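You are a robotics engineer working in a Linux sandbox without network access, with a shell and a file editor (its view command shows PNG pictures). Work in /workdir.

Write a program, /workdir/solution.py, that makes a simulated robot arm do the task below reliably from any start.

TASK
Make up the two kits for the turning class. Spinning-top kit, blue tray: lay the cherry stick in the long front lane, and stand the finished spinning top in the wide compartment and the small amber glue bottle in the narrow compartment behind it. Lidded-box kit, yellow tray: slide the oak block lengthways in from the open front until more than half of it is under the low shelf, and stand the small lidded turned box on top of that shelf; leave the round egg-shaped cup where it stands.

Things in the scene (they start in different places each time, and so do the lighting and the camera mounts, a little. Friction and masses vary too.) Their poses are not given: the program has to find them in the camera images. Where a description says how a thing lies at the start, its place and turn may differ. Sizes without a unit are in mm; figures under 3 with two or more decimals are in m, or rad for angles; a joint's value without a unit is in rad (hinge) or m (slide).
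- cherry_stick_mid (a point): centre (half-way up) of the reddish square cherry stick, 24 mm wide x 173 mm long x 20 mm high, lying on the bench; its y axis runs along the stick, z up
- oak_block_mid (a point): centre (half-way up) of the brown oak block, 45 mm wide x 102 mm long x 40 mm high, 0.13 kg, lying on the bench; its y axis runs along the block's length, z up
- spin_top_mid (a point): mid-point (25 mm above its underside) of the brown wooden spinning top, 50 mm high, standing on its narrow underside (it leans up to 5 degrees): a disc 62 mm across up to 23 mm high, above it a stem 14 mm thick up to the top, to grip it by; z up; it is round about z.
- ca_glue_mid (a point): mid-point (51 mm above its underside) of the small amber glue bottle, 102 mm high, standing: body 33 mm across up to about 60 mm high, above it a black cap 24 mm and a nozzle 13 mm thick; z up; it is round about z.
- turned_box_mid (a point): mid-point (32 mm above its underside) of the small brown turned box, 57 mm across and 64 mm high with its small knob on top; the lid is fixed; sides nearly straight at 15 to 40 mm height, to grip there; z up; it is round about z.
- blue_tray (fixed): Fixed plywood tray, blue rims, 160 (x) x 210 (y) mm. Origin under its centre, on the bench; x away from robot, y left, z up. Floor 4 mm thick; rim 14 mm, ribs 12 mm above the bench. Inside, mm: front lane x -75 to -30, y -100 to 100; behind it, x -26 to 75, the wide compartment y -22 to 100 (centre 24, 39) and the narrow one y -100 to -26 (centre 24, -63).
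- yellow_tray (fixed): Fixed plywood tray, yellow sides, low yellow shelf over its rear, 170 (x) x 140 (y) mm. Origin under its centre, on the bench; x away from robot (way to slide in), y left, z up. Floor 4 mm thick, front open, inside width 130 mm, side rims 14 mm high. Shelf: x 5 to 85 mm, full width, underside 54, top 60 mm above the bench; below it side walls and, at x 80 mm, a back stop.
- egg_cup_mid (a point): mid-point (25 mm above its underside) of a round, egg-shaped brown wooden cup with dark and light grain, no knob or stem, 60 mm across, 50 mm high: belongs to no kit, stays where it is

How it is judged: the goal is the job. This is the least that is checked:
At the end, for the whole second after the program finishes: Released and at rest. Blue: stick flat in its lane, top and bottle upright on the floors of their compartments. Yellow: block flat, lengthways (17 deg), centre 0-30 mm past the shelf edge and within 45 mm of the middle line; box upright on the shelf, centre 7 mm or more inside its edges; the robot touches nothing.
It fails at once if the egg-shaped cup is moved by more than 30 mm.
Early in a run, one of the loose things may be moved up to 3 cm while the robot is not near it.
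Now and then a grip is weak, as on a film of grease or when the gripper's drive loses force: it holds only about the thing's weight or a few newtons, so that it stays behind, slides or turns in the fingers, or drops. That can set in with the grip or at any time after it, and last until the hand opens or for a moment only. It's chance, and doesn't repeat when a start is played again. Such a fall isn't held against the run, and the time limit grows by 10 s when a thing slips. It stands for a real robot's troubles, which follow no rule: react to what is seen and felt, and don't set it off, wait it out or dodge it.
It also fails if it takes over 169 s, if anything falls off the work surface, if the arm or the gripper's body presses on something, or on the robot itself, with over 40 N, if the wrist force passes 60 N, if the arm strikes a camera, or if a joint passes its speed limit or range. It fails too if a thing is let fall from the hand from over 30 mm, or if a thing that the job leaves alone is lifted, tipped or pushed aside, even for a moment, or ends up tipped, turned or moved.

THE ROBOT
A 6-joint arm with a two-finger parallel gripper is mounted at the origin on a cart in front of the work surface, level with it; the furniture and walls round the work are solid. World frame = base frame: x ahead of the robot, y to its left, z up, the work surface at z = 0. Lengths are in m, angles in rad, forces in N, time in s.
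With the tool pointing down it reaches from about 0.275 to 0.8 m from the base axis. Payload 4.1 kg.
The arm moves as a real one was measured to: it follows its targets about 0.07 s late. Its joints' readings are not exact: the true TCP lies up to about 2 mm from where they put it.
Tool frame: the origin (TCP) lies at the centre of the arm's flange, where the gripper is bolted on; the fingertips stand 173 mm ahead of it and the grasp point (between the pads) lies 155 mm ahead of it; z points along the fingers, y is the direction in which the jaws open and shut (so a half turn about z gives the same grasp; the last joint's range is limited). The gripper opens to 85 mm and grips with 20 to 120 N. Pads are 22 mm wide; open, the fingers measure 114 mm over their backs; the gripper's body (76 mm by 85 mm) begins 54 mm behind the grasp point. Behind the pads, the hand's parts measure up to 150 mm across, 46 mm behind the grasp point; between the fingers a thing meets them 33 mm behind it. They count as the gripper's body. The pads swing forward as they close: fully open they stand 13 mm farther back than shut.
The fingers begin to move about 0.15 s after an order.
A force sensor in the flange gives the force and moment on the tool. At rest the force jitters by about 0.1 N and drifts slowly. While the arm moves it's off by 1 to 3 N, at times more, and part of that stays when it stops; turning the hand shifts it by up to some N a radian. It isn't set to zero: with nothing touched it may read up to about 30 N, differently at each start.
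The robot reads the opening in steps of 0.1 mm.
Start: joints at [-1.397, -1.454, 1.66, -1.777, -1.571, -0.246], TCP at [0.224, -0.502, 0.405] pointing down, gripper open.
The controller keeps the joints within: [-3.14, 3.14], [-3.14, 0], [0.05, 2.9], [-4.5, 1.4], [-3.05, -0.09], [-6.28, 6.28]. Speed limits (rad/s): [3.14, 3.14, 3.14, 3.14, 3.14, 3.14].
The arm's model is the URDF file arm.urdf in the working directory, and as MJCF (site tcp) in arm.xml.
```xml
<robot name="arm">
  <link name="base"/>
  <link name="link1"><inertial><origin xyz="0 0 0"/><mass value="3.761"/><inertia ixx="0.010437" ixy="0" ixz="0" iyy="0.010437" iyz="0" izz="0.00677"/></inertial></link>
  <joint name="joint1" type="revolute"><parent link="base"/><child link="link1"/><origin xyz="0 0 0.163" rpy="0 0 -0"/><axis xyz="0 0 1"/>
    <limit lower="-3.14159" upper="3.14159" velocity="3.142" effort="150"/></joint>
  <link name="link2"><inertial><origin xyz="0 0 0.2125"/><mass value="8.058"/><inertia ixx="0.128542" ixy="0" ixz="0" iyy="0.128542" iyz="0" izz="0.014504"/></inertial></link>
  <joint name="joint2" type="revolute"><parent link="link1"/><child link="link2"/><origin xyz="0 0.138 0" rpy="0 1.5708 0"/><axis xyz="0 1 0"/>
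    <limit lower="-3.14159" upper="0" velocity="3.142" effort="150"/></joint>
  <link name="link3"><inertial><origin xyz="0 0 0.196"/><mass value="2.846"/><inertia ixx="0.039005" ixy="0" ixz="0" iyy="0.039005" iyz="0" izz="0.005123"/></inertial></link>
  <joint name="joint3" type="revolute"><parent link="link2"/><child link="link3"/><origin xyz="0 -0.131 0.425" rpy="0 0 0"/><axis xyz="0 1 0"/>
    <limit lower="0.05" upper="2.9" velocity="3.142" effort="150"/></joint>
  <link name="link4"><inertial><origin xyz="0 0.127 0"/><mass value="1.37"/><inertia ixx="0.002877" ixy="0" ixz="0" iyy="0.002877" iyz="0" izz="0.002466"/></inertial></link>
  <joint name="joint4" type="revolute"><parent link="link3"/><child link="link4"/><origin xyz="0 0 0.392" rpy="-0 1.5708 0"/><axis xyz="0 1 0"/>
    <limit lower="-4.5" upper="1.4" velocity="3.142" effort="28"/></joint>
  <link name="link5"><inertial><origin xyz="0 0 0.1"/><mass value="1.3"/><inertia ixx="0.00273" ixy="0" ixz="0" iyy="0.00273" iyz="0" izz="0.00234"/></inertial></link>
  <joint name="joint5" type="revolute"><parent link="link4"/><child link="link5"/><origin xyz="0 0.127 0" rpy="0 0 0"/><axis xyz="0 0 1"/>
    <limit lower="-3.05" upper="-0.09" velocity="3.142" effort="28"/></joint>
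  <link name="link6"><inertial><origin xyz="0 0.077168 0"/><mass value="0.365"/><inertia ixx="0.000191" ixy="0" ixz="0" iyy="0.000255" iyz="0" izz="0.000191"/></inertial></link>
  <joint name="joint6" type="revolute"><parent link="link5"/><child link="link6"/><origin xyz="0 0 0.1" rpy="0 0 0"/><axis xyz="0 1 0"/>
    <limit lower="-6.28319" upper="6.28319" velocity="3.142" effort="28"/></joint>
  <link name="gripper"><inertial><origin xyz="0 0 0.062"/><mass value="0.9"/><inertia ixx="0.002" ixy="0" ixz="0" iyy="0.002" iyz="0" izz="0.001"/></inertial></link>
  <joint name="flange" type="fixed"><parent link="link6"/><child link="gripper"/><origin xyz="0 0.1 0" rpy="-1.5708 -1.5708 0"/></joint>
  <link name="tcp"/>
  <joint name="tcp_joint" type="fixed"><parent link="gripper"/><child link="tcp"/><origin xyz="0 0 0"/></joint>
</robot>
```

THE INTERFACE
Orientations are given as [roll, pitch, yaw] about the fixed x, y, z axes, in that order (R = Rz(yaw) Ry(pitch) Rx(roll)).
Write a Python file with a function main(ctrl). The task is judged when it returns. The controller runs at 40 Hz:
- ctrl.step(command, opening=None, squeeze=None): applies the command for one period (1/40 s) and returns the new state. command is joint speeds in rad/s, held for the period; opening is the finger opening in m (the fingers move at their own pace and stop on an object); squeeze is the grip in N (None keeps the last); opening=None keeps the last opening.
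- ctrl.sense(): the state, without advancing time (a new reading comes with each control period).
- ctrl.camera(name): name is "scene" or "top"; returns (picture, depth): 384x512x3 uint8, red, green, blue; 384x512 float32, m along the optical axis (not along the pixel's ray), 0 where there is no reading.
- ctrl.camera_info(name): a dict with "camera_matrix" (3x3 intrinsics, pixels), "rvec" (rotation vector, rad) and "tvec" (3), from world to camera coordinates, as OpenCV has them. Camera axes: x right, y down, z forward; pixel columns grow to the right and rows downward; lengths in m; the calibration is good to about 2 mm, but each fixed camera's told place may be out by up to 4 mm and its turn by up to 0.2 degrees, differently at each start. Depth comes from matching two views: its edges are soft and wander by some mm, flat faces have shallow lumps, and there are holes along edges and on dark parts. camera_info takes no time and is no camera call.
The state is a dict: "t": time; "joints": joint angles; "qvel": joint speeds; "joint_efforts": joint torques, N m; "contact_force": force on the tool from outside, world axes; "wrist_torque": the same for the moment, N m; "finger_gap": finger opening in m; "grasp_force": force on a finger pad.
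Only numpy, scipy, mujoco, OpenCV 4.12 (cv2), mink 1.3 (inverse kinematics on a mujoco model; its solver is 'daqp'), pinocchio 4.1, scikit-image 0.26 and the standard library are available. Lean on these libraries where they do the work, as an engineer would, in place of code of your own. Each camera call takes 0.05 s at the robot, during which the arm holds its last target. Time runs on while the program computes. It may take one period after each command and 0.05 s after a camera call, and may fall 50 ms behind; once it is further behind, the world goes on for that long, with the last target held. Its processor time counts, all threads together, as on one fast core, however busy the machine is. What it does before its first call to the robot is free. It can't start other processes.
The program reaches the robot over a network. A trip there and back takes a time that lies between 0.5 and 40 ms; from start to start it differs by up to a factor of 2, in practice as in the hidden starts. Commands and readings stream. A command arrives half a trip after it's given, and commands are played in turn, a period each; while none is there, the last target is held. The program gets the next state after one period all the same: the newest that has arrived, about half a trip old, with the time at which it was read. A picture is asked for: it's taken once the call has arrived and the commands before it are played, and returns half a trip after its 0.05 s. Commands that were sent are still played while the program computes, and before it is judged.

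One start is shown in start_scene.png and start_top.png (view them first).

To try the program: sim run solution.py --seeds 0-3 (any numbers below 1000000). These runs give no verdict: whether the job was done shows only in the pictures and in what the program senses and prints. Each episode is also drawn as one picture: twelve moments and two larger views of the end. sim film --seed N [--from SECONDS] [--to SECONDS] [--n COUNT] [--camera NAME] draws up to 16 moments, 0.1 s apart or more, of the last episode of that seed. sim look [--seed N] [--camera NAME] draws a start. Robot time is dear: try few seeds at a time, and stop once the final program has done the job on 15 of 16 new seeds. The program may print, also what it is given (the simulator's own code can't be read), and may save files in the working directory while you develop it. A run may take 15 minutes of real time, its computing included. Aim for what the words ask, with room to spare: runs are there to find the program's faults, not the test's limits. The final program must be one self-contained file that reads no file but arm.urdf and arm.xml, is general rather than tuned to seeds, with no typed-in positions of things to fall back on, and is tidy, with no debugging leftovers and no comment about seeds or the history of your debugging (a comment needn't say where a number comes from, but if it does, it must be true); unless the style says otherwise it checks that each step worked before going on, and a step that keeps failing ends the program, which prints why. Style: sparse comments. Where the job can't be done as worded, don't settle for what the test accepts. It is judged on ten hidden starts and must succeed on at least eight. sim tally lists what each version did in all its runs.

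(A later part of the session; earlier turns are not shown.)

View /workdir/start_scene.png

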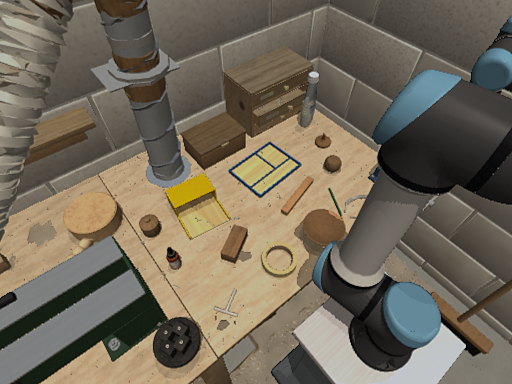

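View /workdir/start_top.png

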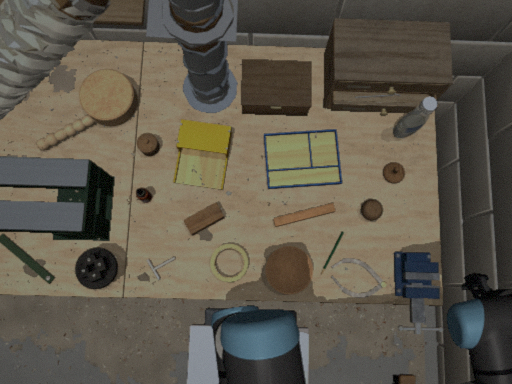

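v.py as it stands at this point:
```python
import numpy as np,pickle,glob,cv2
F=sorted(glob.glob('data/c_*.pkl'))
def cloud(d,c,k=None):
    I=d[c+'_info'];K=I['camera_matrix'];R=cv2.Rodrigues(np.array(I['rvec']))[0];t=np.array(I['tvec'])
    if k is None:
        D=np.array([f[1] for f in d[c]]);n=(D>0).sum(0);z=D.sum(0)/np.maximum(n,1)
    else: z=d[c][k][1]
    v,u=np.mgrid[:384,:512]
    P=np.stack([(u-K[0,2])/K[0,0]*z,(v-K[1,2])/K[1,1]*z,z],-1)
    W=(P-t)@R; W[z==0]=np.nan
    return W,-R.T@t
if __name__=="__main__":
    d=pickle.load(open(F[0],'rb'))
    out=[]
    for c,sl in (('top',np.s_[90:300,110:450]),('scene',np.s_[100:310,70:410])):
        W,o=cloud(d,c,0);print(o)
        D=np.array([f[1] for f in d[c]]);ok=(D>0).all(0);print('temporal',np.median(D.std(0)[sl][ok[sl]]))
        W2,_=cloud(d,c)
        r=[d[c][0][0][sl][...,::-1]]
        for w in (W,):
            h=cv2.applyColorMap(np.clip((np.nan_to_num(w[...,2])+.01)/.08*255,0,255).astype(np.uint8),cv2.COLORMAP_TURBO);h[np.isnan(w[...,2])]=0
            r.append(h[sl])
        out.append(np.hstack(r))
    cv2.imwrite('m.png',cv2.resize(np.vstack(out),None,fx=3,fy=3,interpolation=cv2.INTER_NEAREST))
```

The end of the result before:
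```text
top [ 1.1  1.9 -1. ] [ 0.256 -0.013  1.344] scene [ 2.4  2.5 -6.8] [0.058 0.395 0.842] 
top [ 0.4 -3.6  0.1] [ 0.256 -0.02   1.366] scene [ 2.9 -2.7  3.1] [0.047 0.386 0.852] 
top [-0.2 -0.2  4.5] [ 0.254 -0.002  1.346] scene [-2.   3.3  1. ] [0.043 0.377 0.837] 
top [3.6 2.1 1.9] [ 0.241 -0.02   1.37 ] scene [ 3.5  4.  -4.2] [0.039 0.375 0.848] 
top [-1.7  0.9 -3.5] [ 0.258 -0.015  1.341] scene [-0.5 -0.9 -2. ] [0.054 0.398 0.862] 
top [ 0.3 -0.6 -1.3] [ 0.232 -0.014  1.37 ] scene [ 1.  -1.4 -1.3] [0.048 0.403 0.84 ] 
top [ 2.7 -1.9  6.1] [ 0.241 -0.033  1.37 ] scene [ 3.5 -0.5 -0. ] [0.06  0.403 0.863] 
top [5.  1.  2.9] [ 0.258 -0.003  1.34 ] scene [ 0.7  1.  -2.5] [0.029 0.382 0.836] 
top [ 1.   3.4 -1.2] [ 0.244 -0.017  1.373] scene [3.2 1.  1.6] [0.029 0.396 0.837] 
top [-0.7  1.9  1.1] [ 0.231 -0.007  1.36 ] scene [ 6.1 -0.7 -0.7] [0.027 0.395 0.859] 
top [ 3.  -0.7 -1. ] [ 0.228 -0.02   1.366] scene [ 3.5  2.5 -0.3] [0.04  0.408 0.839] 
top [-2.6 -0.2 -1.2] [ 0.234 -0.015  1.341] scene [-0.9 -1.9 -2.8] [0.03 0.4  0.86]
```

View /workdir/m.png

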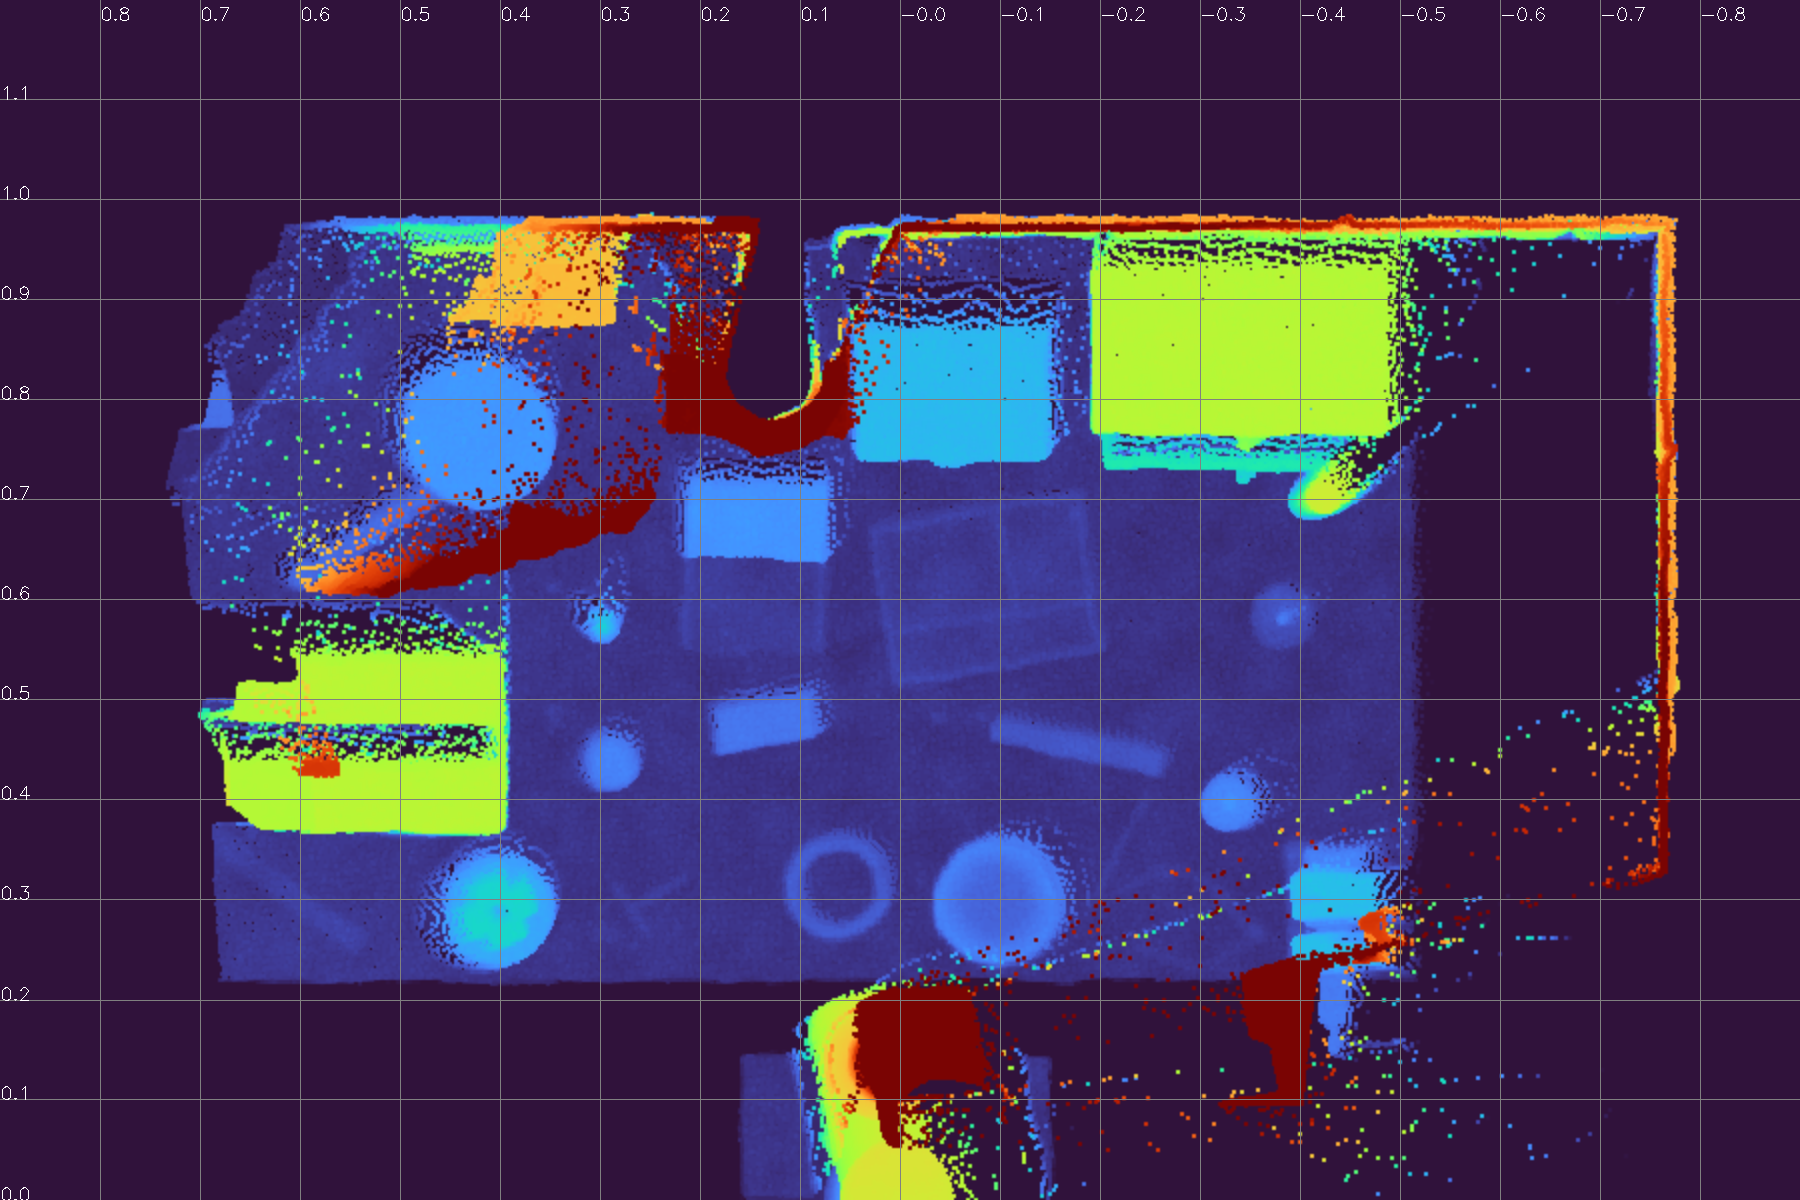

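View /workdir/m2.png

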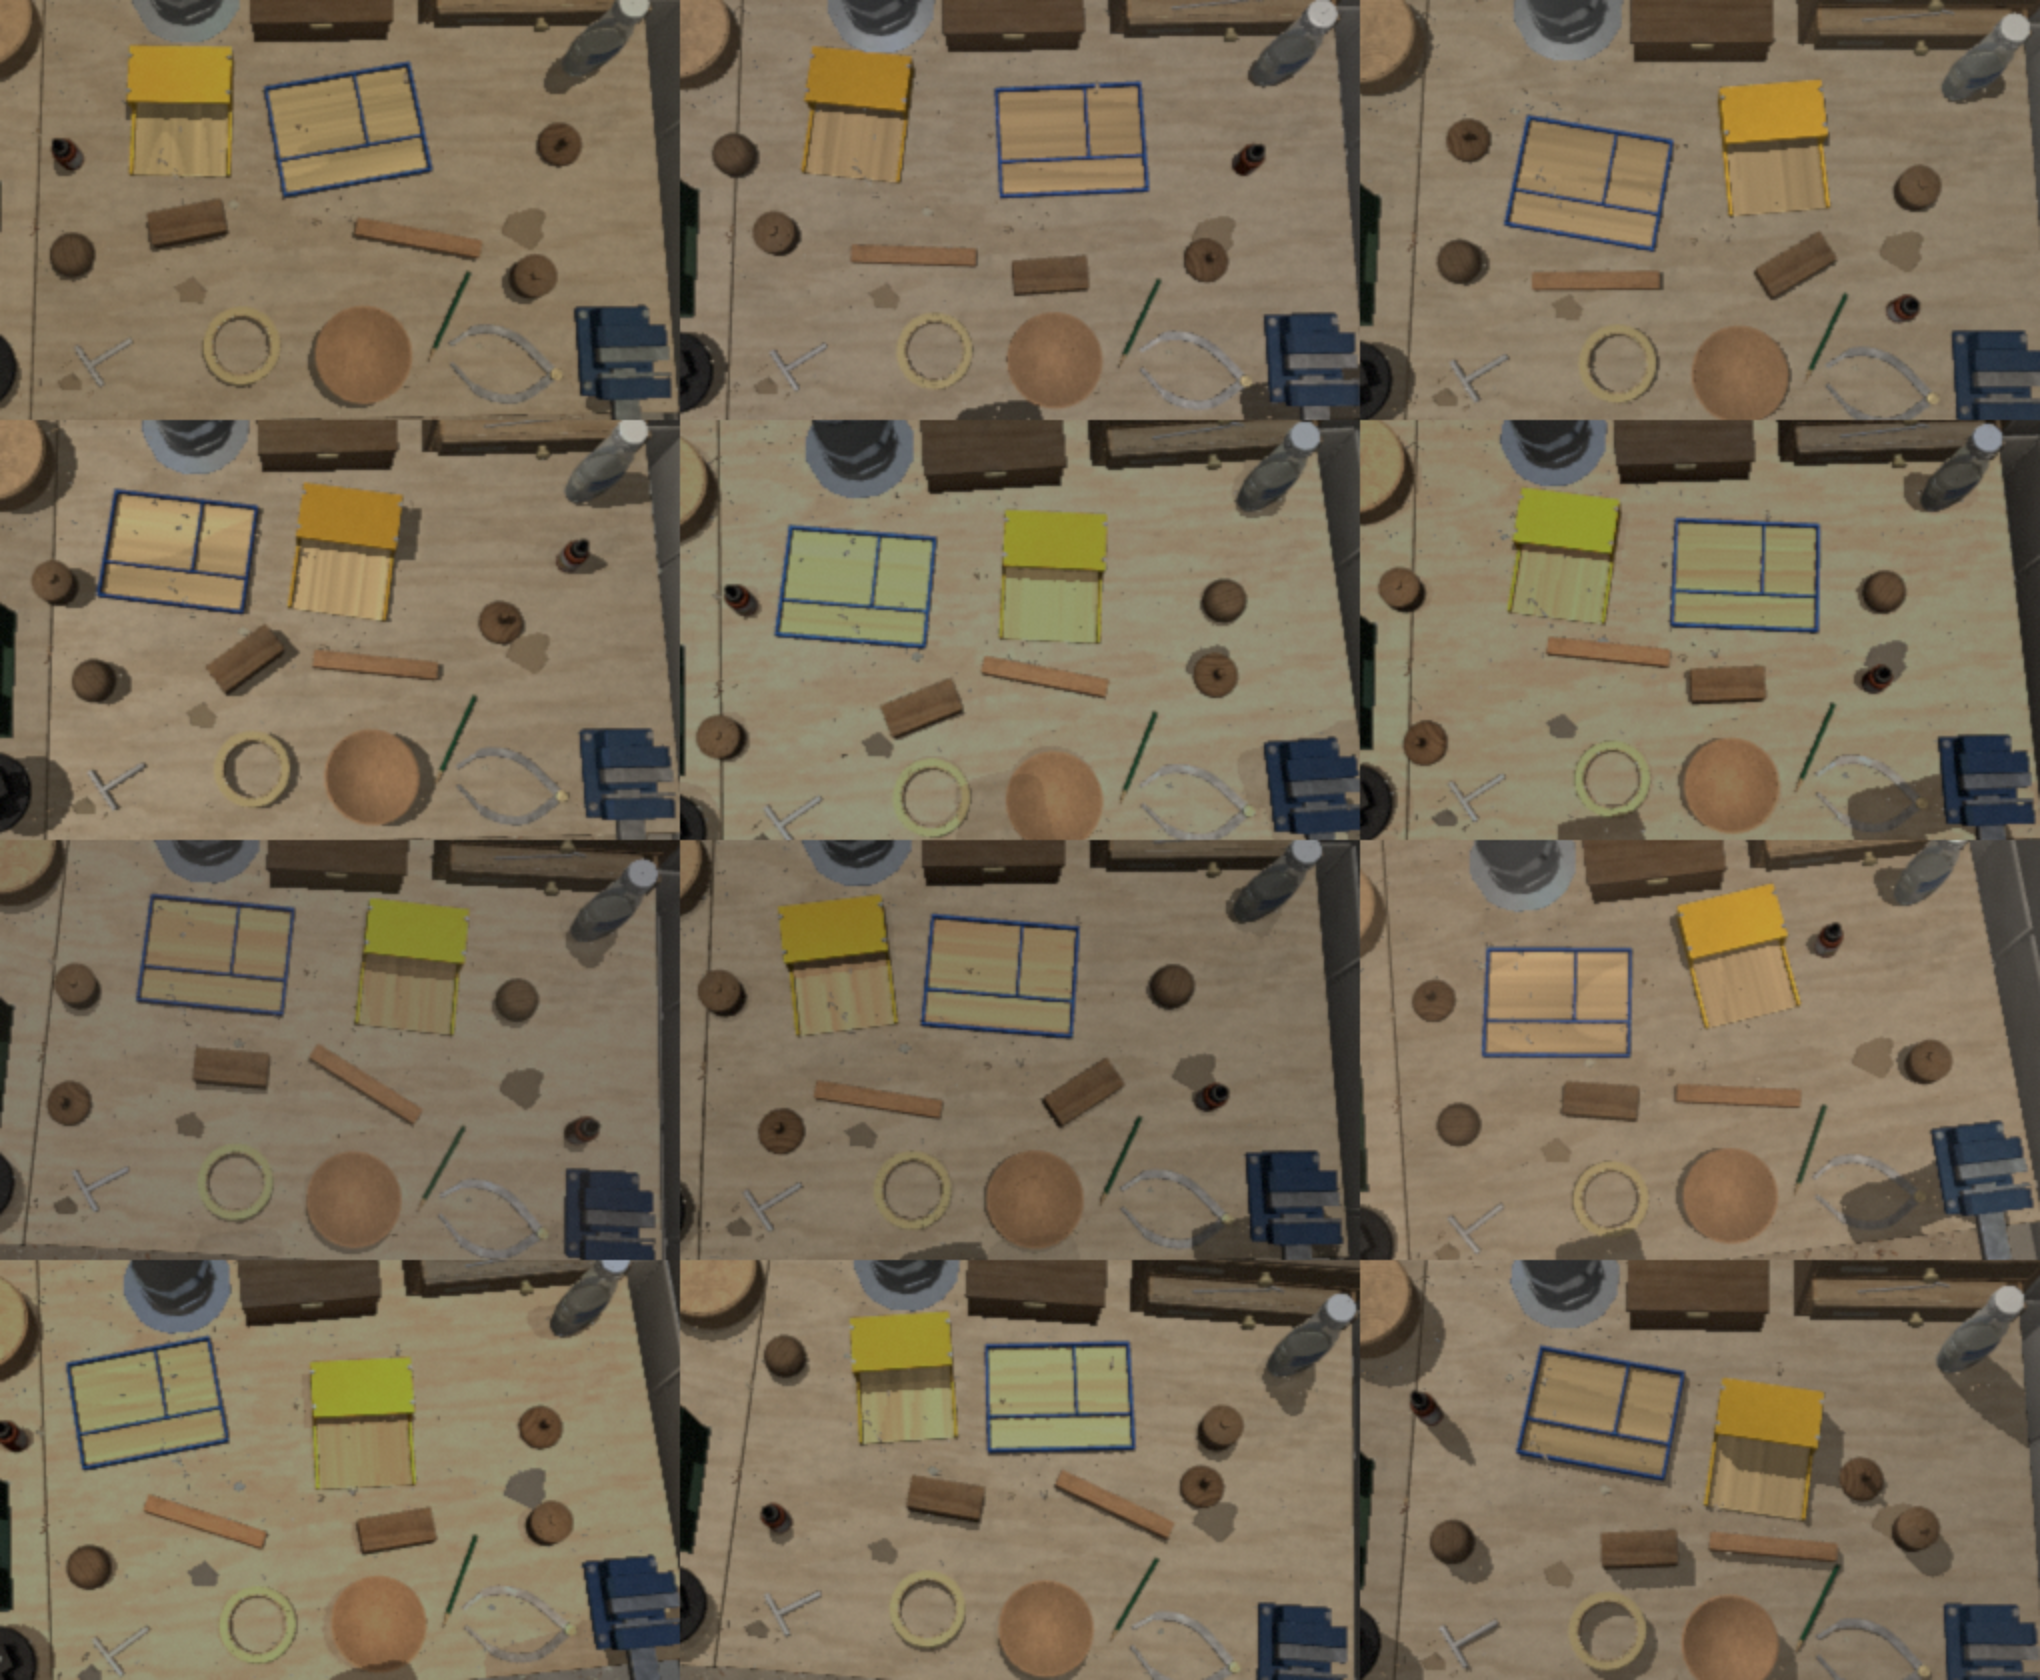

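```bash
cd /workdir; cat > v3.py <<'E'
from v import *
from scipy import ndimage as ni
rows=[]
for f in F[:6]:
    d=pickle.load(open(f,'rb'))
    W,o=cloud(d,'top')
    m=(W[...,2]>.012)&(W[...,0]>.34)&(W[...,0]<.72)&(abs(W[...,1])<.45)
    l,n=ni.label(ni.binary_opening(m))
    row=[]
    for k in range(1,n+1):
        P=W[l==k]
        e=np.ptp(P[:,:2],axis=0)
        if len(P)>80 and e.max()<.08 and e.min()>.025 and P[:,2].max()<.12 and abs(P[:,1].mean())>.15 and P[:,0].mean()>.365 and P[:,0].mean()<.7:
            c=np.r_[np.median(P[:,:2],0),.04]
            for cam in('top','scene'):
                I=d[cam+'_info'];u=cv2.projectPoints(c[None],I['rvec'],I['tvec'],I['camera_matrix'],None)[0].ravel().astype(int)
                im=np.mean([x[0] for x in d[cam]],0)[u[1]-21:u[1]+21,u[0]-21:u[0]+21,::-1]
                row.append(cv2.resize(np.clip(im*1.4,0,255).astype(np.uint8),(240,240),interpolation=cv2.INTER_CUBIC))
    row=(row+[np.zeros((240,240,3),np.uint8)]*8)[:8]
    rows.append(np.hstack(row))
cv2.imwrite('m.png',np.vstack(rows))
d=pickle.load(open(F[0],'rb'))
P=np.vstack([cloud(d,c,0)[0].reshape(-1,3) for c in('top','scene')]);P=P[np.isfinite(P[:,2])]
for z in np.arange(.1,.9,.05):
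    Q=P[(P[:,2]>z)&(P[:,2]<z+.05)&(P[:,0]>.4)]
    print(round(z,2),[ (np.round(np.sort(q[:,0])[3],2) if len(q:=Q[(Q[:,1]>y)&(Q[:,1]<y+.1)])>4 else None) for y in np.arange(-.5,.6,.1)].__repr__().replace('np.float64',''))
E
python3 v3.py
```

View /workdir/m.png

```text
0.1 [(0.69), (0.69), (0.73), (0.77), (0.96), (0.78), (0.77), (0.97), (0.4), (0.43), (0.47)]
0.15 [(0.69), (0.75), (0.77), (0.77), (0.96), (0.79), (0.77), (0.95), (0.4), (0.4), (0.4)]
0.2 [(0.69), (0.77), (0.77), (0.77), (0.97), (0.78), (0.77), (0.88), (0.41), (0.4), (0.4)]
0.25 [(0.97), (0.97), (0.97), (0.97), (0.96), (0.79), (0.77), (0.88), (0.87), (0.84), (0.47)]
0.3 [(0.97), (0.97), (0.97), (0.97), (0.94), (0.78), (0.77), (0.86), (0.94), (0.68), (0.43)]
0.35 [(0.97), (0.97), (0.97), (0.97), (0.97), (0.76), (0.75), (0.77), (0.78), (0.61), (0.61)]
0.4 [None, (0.97), (0.97), (0.97), (0.97), (0.76), (0.75), (0.77), (0.71), (0.61), (0.6)]
0.45 [None, None, None, (0.97), (0.97), (0.78), (0.77), (0.95), (0.64), (0.61), None]
0.5 [None, None, None, None, None, (0.78), (0.77), (0.83), (0.63), (0.63), None]
0.55 [None, None, None, None, None, (0.78), (0.77), (0.67), (0.64), (0.64), None]
0.6 [None, None, None, None, None, None, None, (0.67), (0.65), (0.66), None]
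0.65 [None, None, None, None, None, None, None, (0.67), (0.67), None, None]
0.7 [None, None, None, None, None, None, None, None, None, None, None]
0.75 [None, None, None, None, None, None, None, None, None, None, None]
0.8 [None, None, None, None, None, None, None, None, None, None, None]
0.85 [None, None, None, None, None, None, None, None, None, None, None]
```

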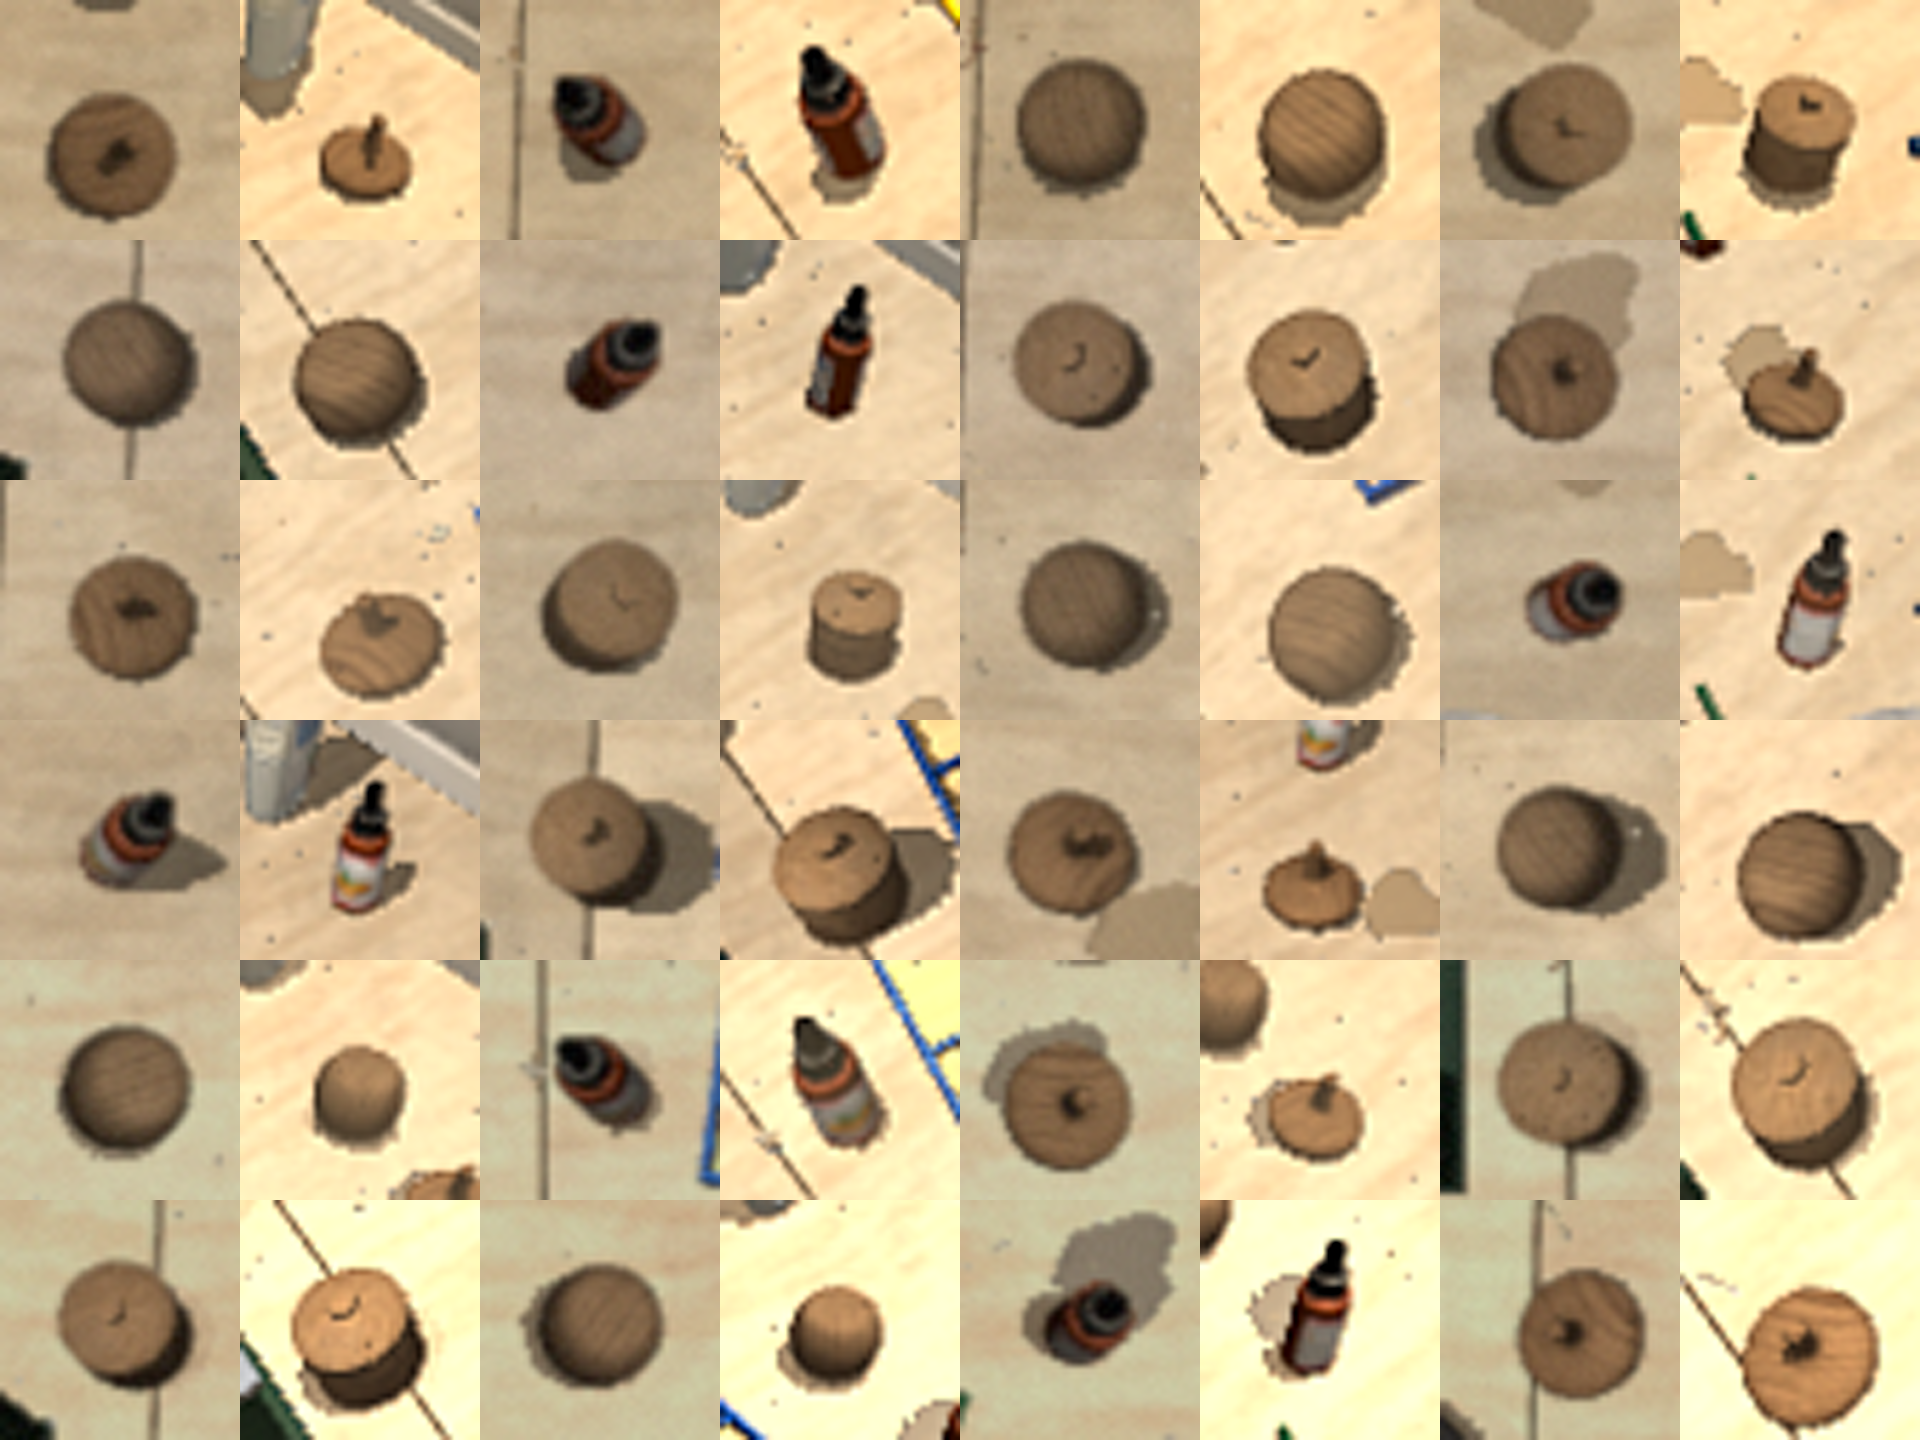

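```bash
cd /workdir; cat > v4.py <<'E'
from v import *
from scipy import ndimage as ni
def lev(d,c):
    W,o=cloud(d,c);P=W.reshape(-1,3);P=P[np.isfinite(P[:,2])]
    P=P[(P[:,0]>.3)&(P[:,0]<.8)&(abs(P[:,1])<.4)&(abs(P[:,2])<.015)]
    A=np.c_[P[:,0],P[:,1],np.ones(len(P))];k=np.ones(len(P),bool)
    for t in(.006,.004,.003,.003):
        w=np.linalg.lstsq(A[k],P[k,2],rcond=None)[0];k=abs(A@w-P[:,2])<t
    W[...,2]-=W[...,0]*w[0]+W[...,1]*w[1]+w[2]
    return W
img=np.full((2*600,4*480,3),255,np.uint8)
for f in F:
    d=pickle.load(open(f,'rb'))
    for ci,cam in enumerate(('top','scene')):
      W=lev(d,cam)
      m=(W[...,2]>.010)&(W[...,0]>.34)&(W[...,0]<.72)&(abs(W[...,1])<.45)
      l,n=ni.label(ni.binary_opening(m))
      for k in range(1,n+1):
        P=W[l==k]
        e=np.ptp(P[:,:2],axis=0)
        if len(P)>60 and e.max()<.09 and e.min()>.025 and P[:,2].max()<.12 and abs(P[:,1].mean())>.15 and P[:,0].mean()>.365 and P[:,0].mean()<.7:
            h=np.percentile(P[:,2],90);hm=P[:,2].max()
            t=0 if hm>.075 else 1 if h<.035 else 2 if h<.051 else 3
            c=P[P[:,2]>[.075,.014,.04,.045][t],:2].mean(0)
            print(cam,t,np.round([h*1e3,hm*1e3,*c*1e3]),end=';')
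            for p in P:
                cv2.circle(img,(int(t*480+np.hypot(*(p[:2]-c))*1e4),int(ci*600+590-p[2]*5e3)),1,(0,0,0),-1)
    print()
for ci in(0,1):
  for z in range(0,120,10): cv2.line(img,(0,ci*600+590-z*5),(2000,ci*600+590-z*5),(0,0,255))
for t in range(4):
  for r in range(0,50,10): cv2.line(img,(t*480+r*10,0),(t*480+r*10,1200),(255,0,0))
cv2.imwrite('m.png',img)
E
python3 v4.py
```

View /workdir/m.png

```text
top 1 [  24.   45.  587. -381.];top 0 [ 82. 101. 573. 297.];top 2 [ 49.  52. 436. 287.];top 3 [  54.   62.  397. -327.];scene 1 [  26.   41.  588. -384.];scene 0 [ 79.  99. 579. 297.];scene 2 [ 50.  52. 439. 289.];
top 2 [ 49.  52. 587. 335.];top 0 [  79.   98.  571. -377.];top 3 [ 56.  66. 476. 270.];top 1 [  22.   42.  437. -315.];scene 0 [  75.   91.  570. -372.];scene 1 [  26.   41.  434. -309.];scene 2 [ 49.  51. 585. 340.];scene 3 [ 55.  63. 472. 279.];
top 1 [ 25.  45. 627. 270.];top 3 [  55.   61.  552. -345.];top 2 [ 49.  51. 453. 272.];top 0 [  79.   98.  387. -317.];scene 1 [ 24.  45. 616. 276.];scene 2 [ 48.  49. 441. 277.];
top 0 [  78.   94.  602. -393.];top 3 [ 55.  63. 582. 328.];top 1 [  24.   41.  512. -293.];top 2 [ 49.  54. 443. 273.];scene 0 [  75.   95.  600. -390.];scene 1 [  27.   43.  506. -285.];scene 3 [ 54.  62. 572. 336.];scene 2 [ 49.  51. 434. 282.];
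top 2 [  50.   53.  547. -354.];top 0 [ 79.  95. 594. 303.];top 1 [  25.   45.  452. -337.];top 3 [ 53.  63. 408. 333.];scene 2 [  47.   49.  550. -352.];scene 1 [  27.   44.  457. -336.];scene 0 [ 78.  97. 595. 306.];scene 3 [ 55.  64. 406. 337.];
top 3 [ 55.  61. 588. 348.];top 2 [  50.   53.  560. -327.];top 0 [  80.   98.  437. -305.];top 1 [ 23.  43. 375. 315.];scene 2 [  47.   49.  563. -324.];scene 3 [ 55.  64. 585. 352.];scene 1 [ 23.  48. 373. 317.];
top 3 [ 55.  63. 572. 294.];top 2 [  47.   51.  589. -317.];top 1 [ 23.  42. 411. 292.];top 0 [  79.   95.  410. -406.];scene 2 [  48.   50.  587. -313.];scene 0 [  77.   93.  412. -408.];scene 3 [ 54.  64. 571. 302.];scene 1 [ 23.  49. 412. 300.];
top 2 [  49.   53.  588. -296.];top 3 [ 55.  65. 582. 315.];top 0 [  83.   98.  433. -340.];top 1 [ 23.  45. 398. 237.];scene 2 [  50.   52.  579. -294.];scene 3 [ 55.  64. 575. 318.];scene 1 [ 24.  48. 390. 238.];
top 0 [  80.   97.  637. -285.];top 1 [ 25.  44. 621. 280.];top 3 [  56.   64.  448. -394.];top 2 [ 49.  52. 441. 258.];scene 3 [  54.   61.  443. -388.];scene 1 [ 25.  46. 620. 286.];scene 2 [ 50.  52. 435. 262.];
top 1 [  26.   43.  552. -360.];top 0 [ 81.  98. 603. 375.];top 3 [  55.   63.  411. -346.];top 2 [ 49.  52. 413. 279.];scene 1 [  28.   43.  559. -359.];scene 3 [  56.   64.  413. -343.];scene 2 [ 49.  50. 413. 283.];
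top 2 [ 47.  50. 661. 294.];top 3 [  55.   62.  599. -325.];top 1 [  23.   43.  514. -310.];top 0 [ 80.  97. 425. 275.];scene 1 [  28.   42.  508. -304.];scene 2 [ 47.  49. 646. 300.];scene 0 [ 81.  99. 416. 280.];
top 0 [ 79.  95. 606. 316.];top 1 [  25.   46.  524. -283.];top 3 [  55.   62.  450. -351.];top 2 [ 50.  54. 424. 266.];scene 1 [  26.   43.  524. -282.];scene 3 [  53.   61.  450. -347.];scene 2 [ 49.  51. 422. 273.];
```

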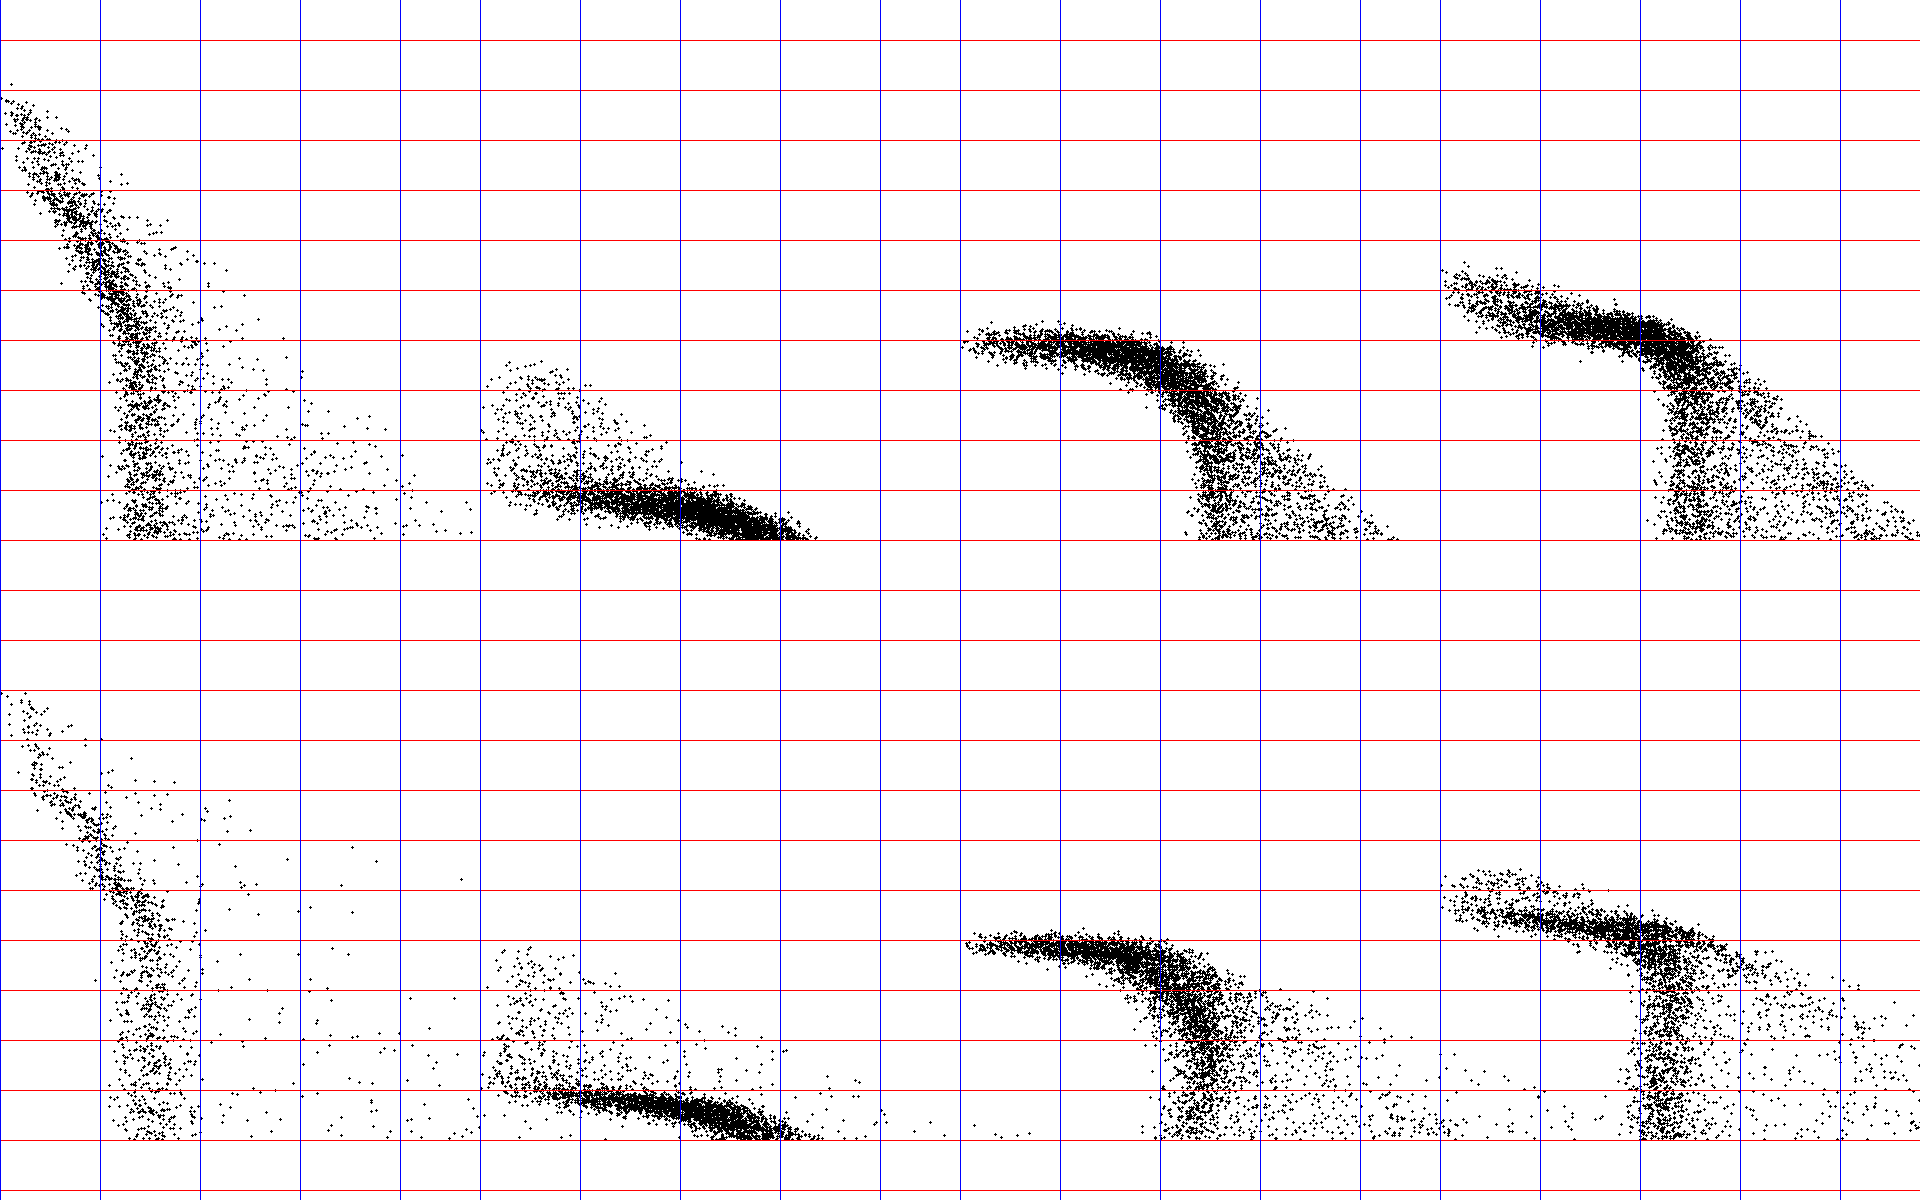

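```bash
cd /workdir; cat > v5.py <<'E'
from v import *
from scipy import ndimage as ni
from scipy.optimize import least_squares
from scipy.spatial.transform import Rotation as Ro
def view(d,c,mode):
    W,o=cloud(d,c);P=W.reshape(-1,3);P=P[np.isfinite(P[:,2])]
    P=P[(P[:,0]>.24)&(P[:,0]<.9)&(abs(P[:,1])<.5)&(abs(P[:,2])<.015)]
    A=np.c_[P[:,0],P[:,1],np.ones(len(P))];k=np.ones(len(P),bool)
    for t in(.006,.004,.003,.003):
        w=np.linalg.lstsq(A[k],P[k,2],rcond=None)[0];k=abs(A@w-P[:,2])<t
    zc=np.array([.55,0,1])@w
    Q=Ro.from_rotvec([-w[1],w[0],0]).as_matrix() if mode&1 else np.eye(3)
    dz=((np.array([.55,0,zc])-o)@Q.T+o)[2]
    W=(W-o)@Q.T+o
    if mode&2: W=W-[0,0,dz];o=o-[0,0,dz]
    else: W=o+(W-o)*o[2]/(o[2]-dz)
    return W,o,np.mean([x[0] for x in d[c]],0),w,dz
SEG=np.array([[-77.5,-102.5,-77.5,102.5],[77.5,-102.5,77.5,102.5],[-77.5,-102.5,77.5,-102.5],[-77.5,102.5,77.5,102.5],[-28,-102.5,-28,102.5],[-28,-24,77.5,-24]])/1e3
def blue(W,o,rgb,z):
    m=(rgb[...,2]>rgb[...,0]*.95)&(rgb[...,2]>25)&(W[...,2]<.025)&(W[...,2]>-.01)&(W[...,0]>.45)&(W[...,0]<.73)&(abs(W[...,1])<.33)
    P=W[m];P=(o+(P-o)*((z-o[2])/(P[:,2]-o[2]))[:,None])[:,:2]
    def r(x):
        c,s=np.cos(x[2]),np.sin(x[2]);L=(P-x[:2])@np.array([[c,-s],[s,c]])
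        return np.linalg.norm(L[:,None]-np.clip(L[:,None],SEG[:,:2],SEG[:,2:]),axis=2).min(1)
    return min((least_squares(r,[*np.median(P,0),a],loss='cauchy',f_scale=.004) for a in(-.15,0,.15)),key=lambda s:s.cost).x
for mode in range(4):
    E=[]
    for f in F:
        d=pickle.load(open(f,'rb'))
        a=view(d,'top',mode);b=view(d,'scene',mode)
        E.append(blue(*a[:3],.011)-blue(*b[:3],.009))
    E=np.array(E)*1e3;print(mode,E.mean(0).round(1),E.std(0).round(1));print(E.T.round(1))
E
python3 v5.py
```

```text
0 [-0.5 -0.8 -1.8] [5.1 1.5 3. ]
[[-4.2 -2.9  7.1  6.5 -4.4 -6.7 -3.6  5.1 -1.6 -6.6  7.  -1.5]
 [ 2.  -2.3  0.5 -4.2 -0.2  0.2 -1.1 -0.9 -0.2 -0.8 -1.5 -1.1]
 [ 1.2 -0.6  0.8 -2.2 -7.8 -7.5 -1.3  1.9 -2.  -2.8  0.8 -1.6]]
1 [ 0.3 -0.8 -2.1] [3.7 2.4 2.7]
[[-3.   1.1  3.9  5.8 -2.5 -5.8 -4.  -1.  -0.4  2.3  6.2  1.4]
 [ 1.9 -1.5  4.  -3.5 -1.4 -0.9  0.6 -0.7 -4.4 -3.9  1.4 -1.7]
 [ 0.3 -0.5 -0.3 -4.2 -7.3 -7.2 -1.3  1.8 -2.2 -3.2 -0.8 -0.8]]
2 [-1.5 -0.3 -1.7] [5.2 2.4 3. ]
[[-8.4 -0.9  6.7  3.1 -4.8 -7.3 -5.5  2.6 -0.3 -7.4  7.  -3.1]
 [ 5.8 -4.1 -0.2 -3.4  0.8  1.1 -1.6  0.6 -0.6 -0.7 -1.3  0.1]
 [ 1.4 -0.7  0.8 -2.3 -7.7 -7.6 -1.   2.1 -2.1 -2.8  0.6 -1.7]]
3 [-0.8 -0.3 -2.1] [4.3 2.6 2.7]
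[[-7.   1.7  5.   2.8 -2.8 -6.7 -6.4 -2.9  0.7 -0.7  6.4 -0.3]
 [ 5.6 -2.1  2.4 -2.7 -0.5  0.3  0.4  0.5 -4.7 -3.3  1.5 -0.7]
 [ 0.4 -0.6 -0.5 -4.6 -7.2 -7.2 -1.2  1.9 -2.5 -2.6 -0.8 -0.9]]
```

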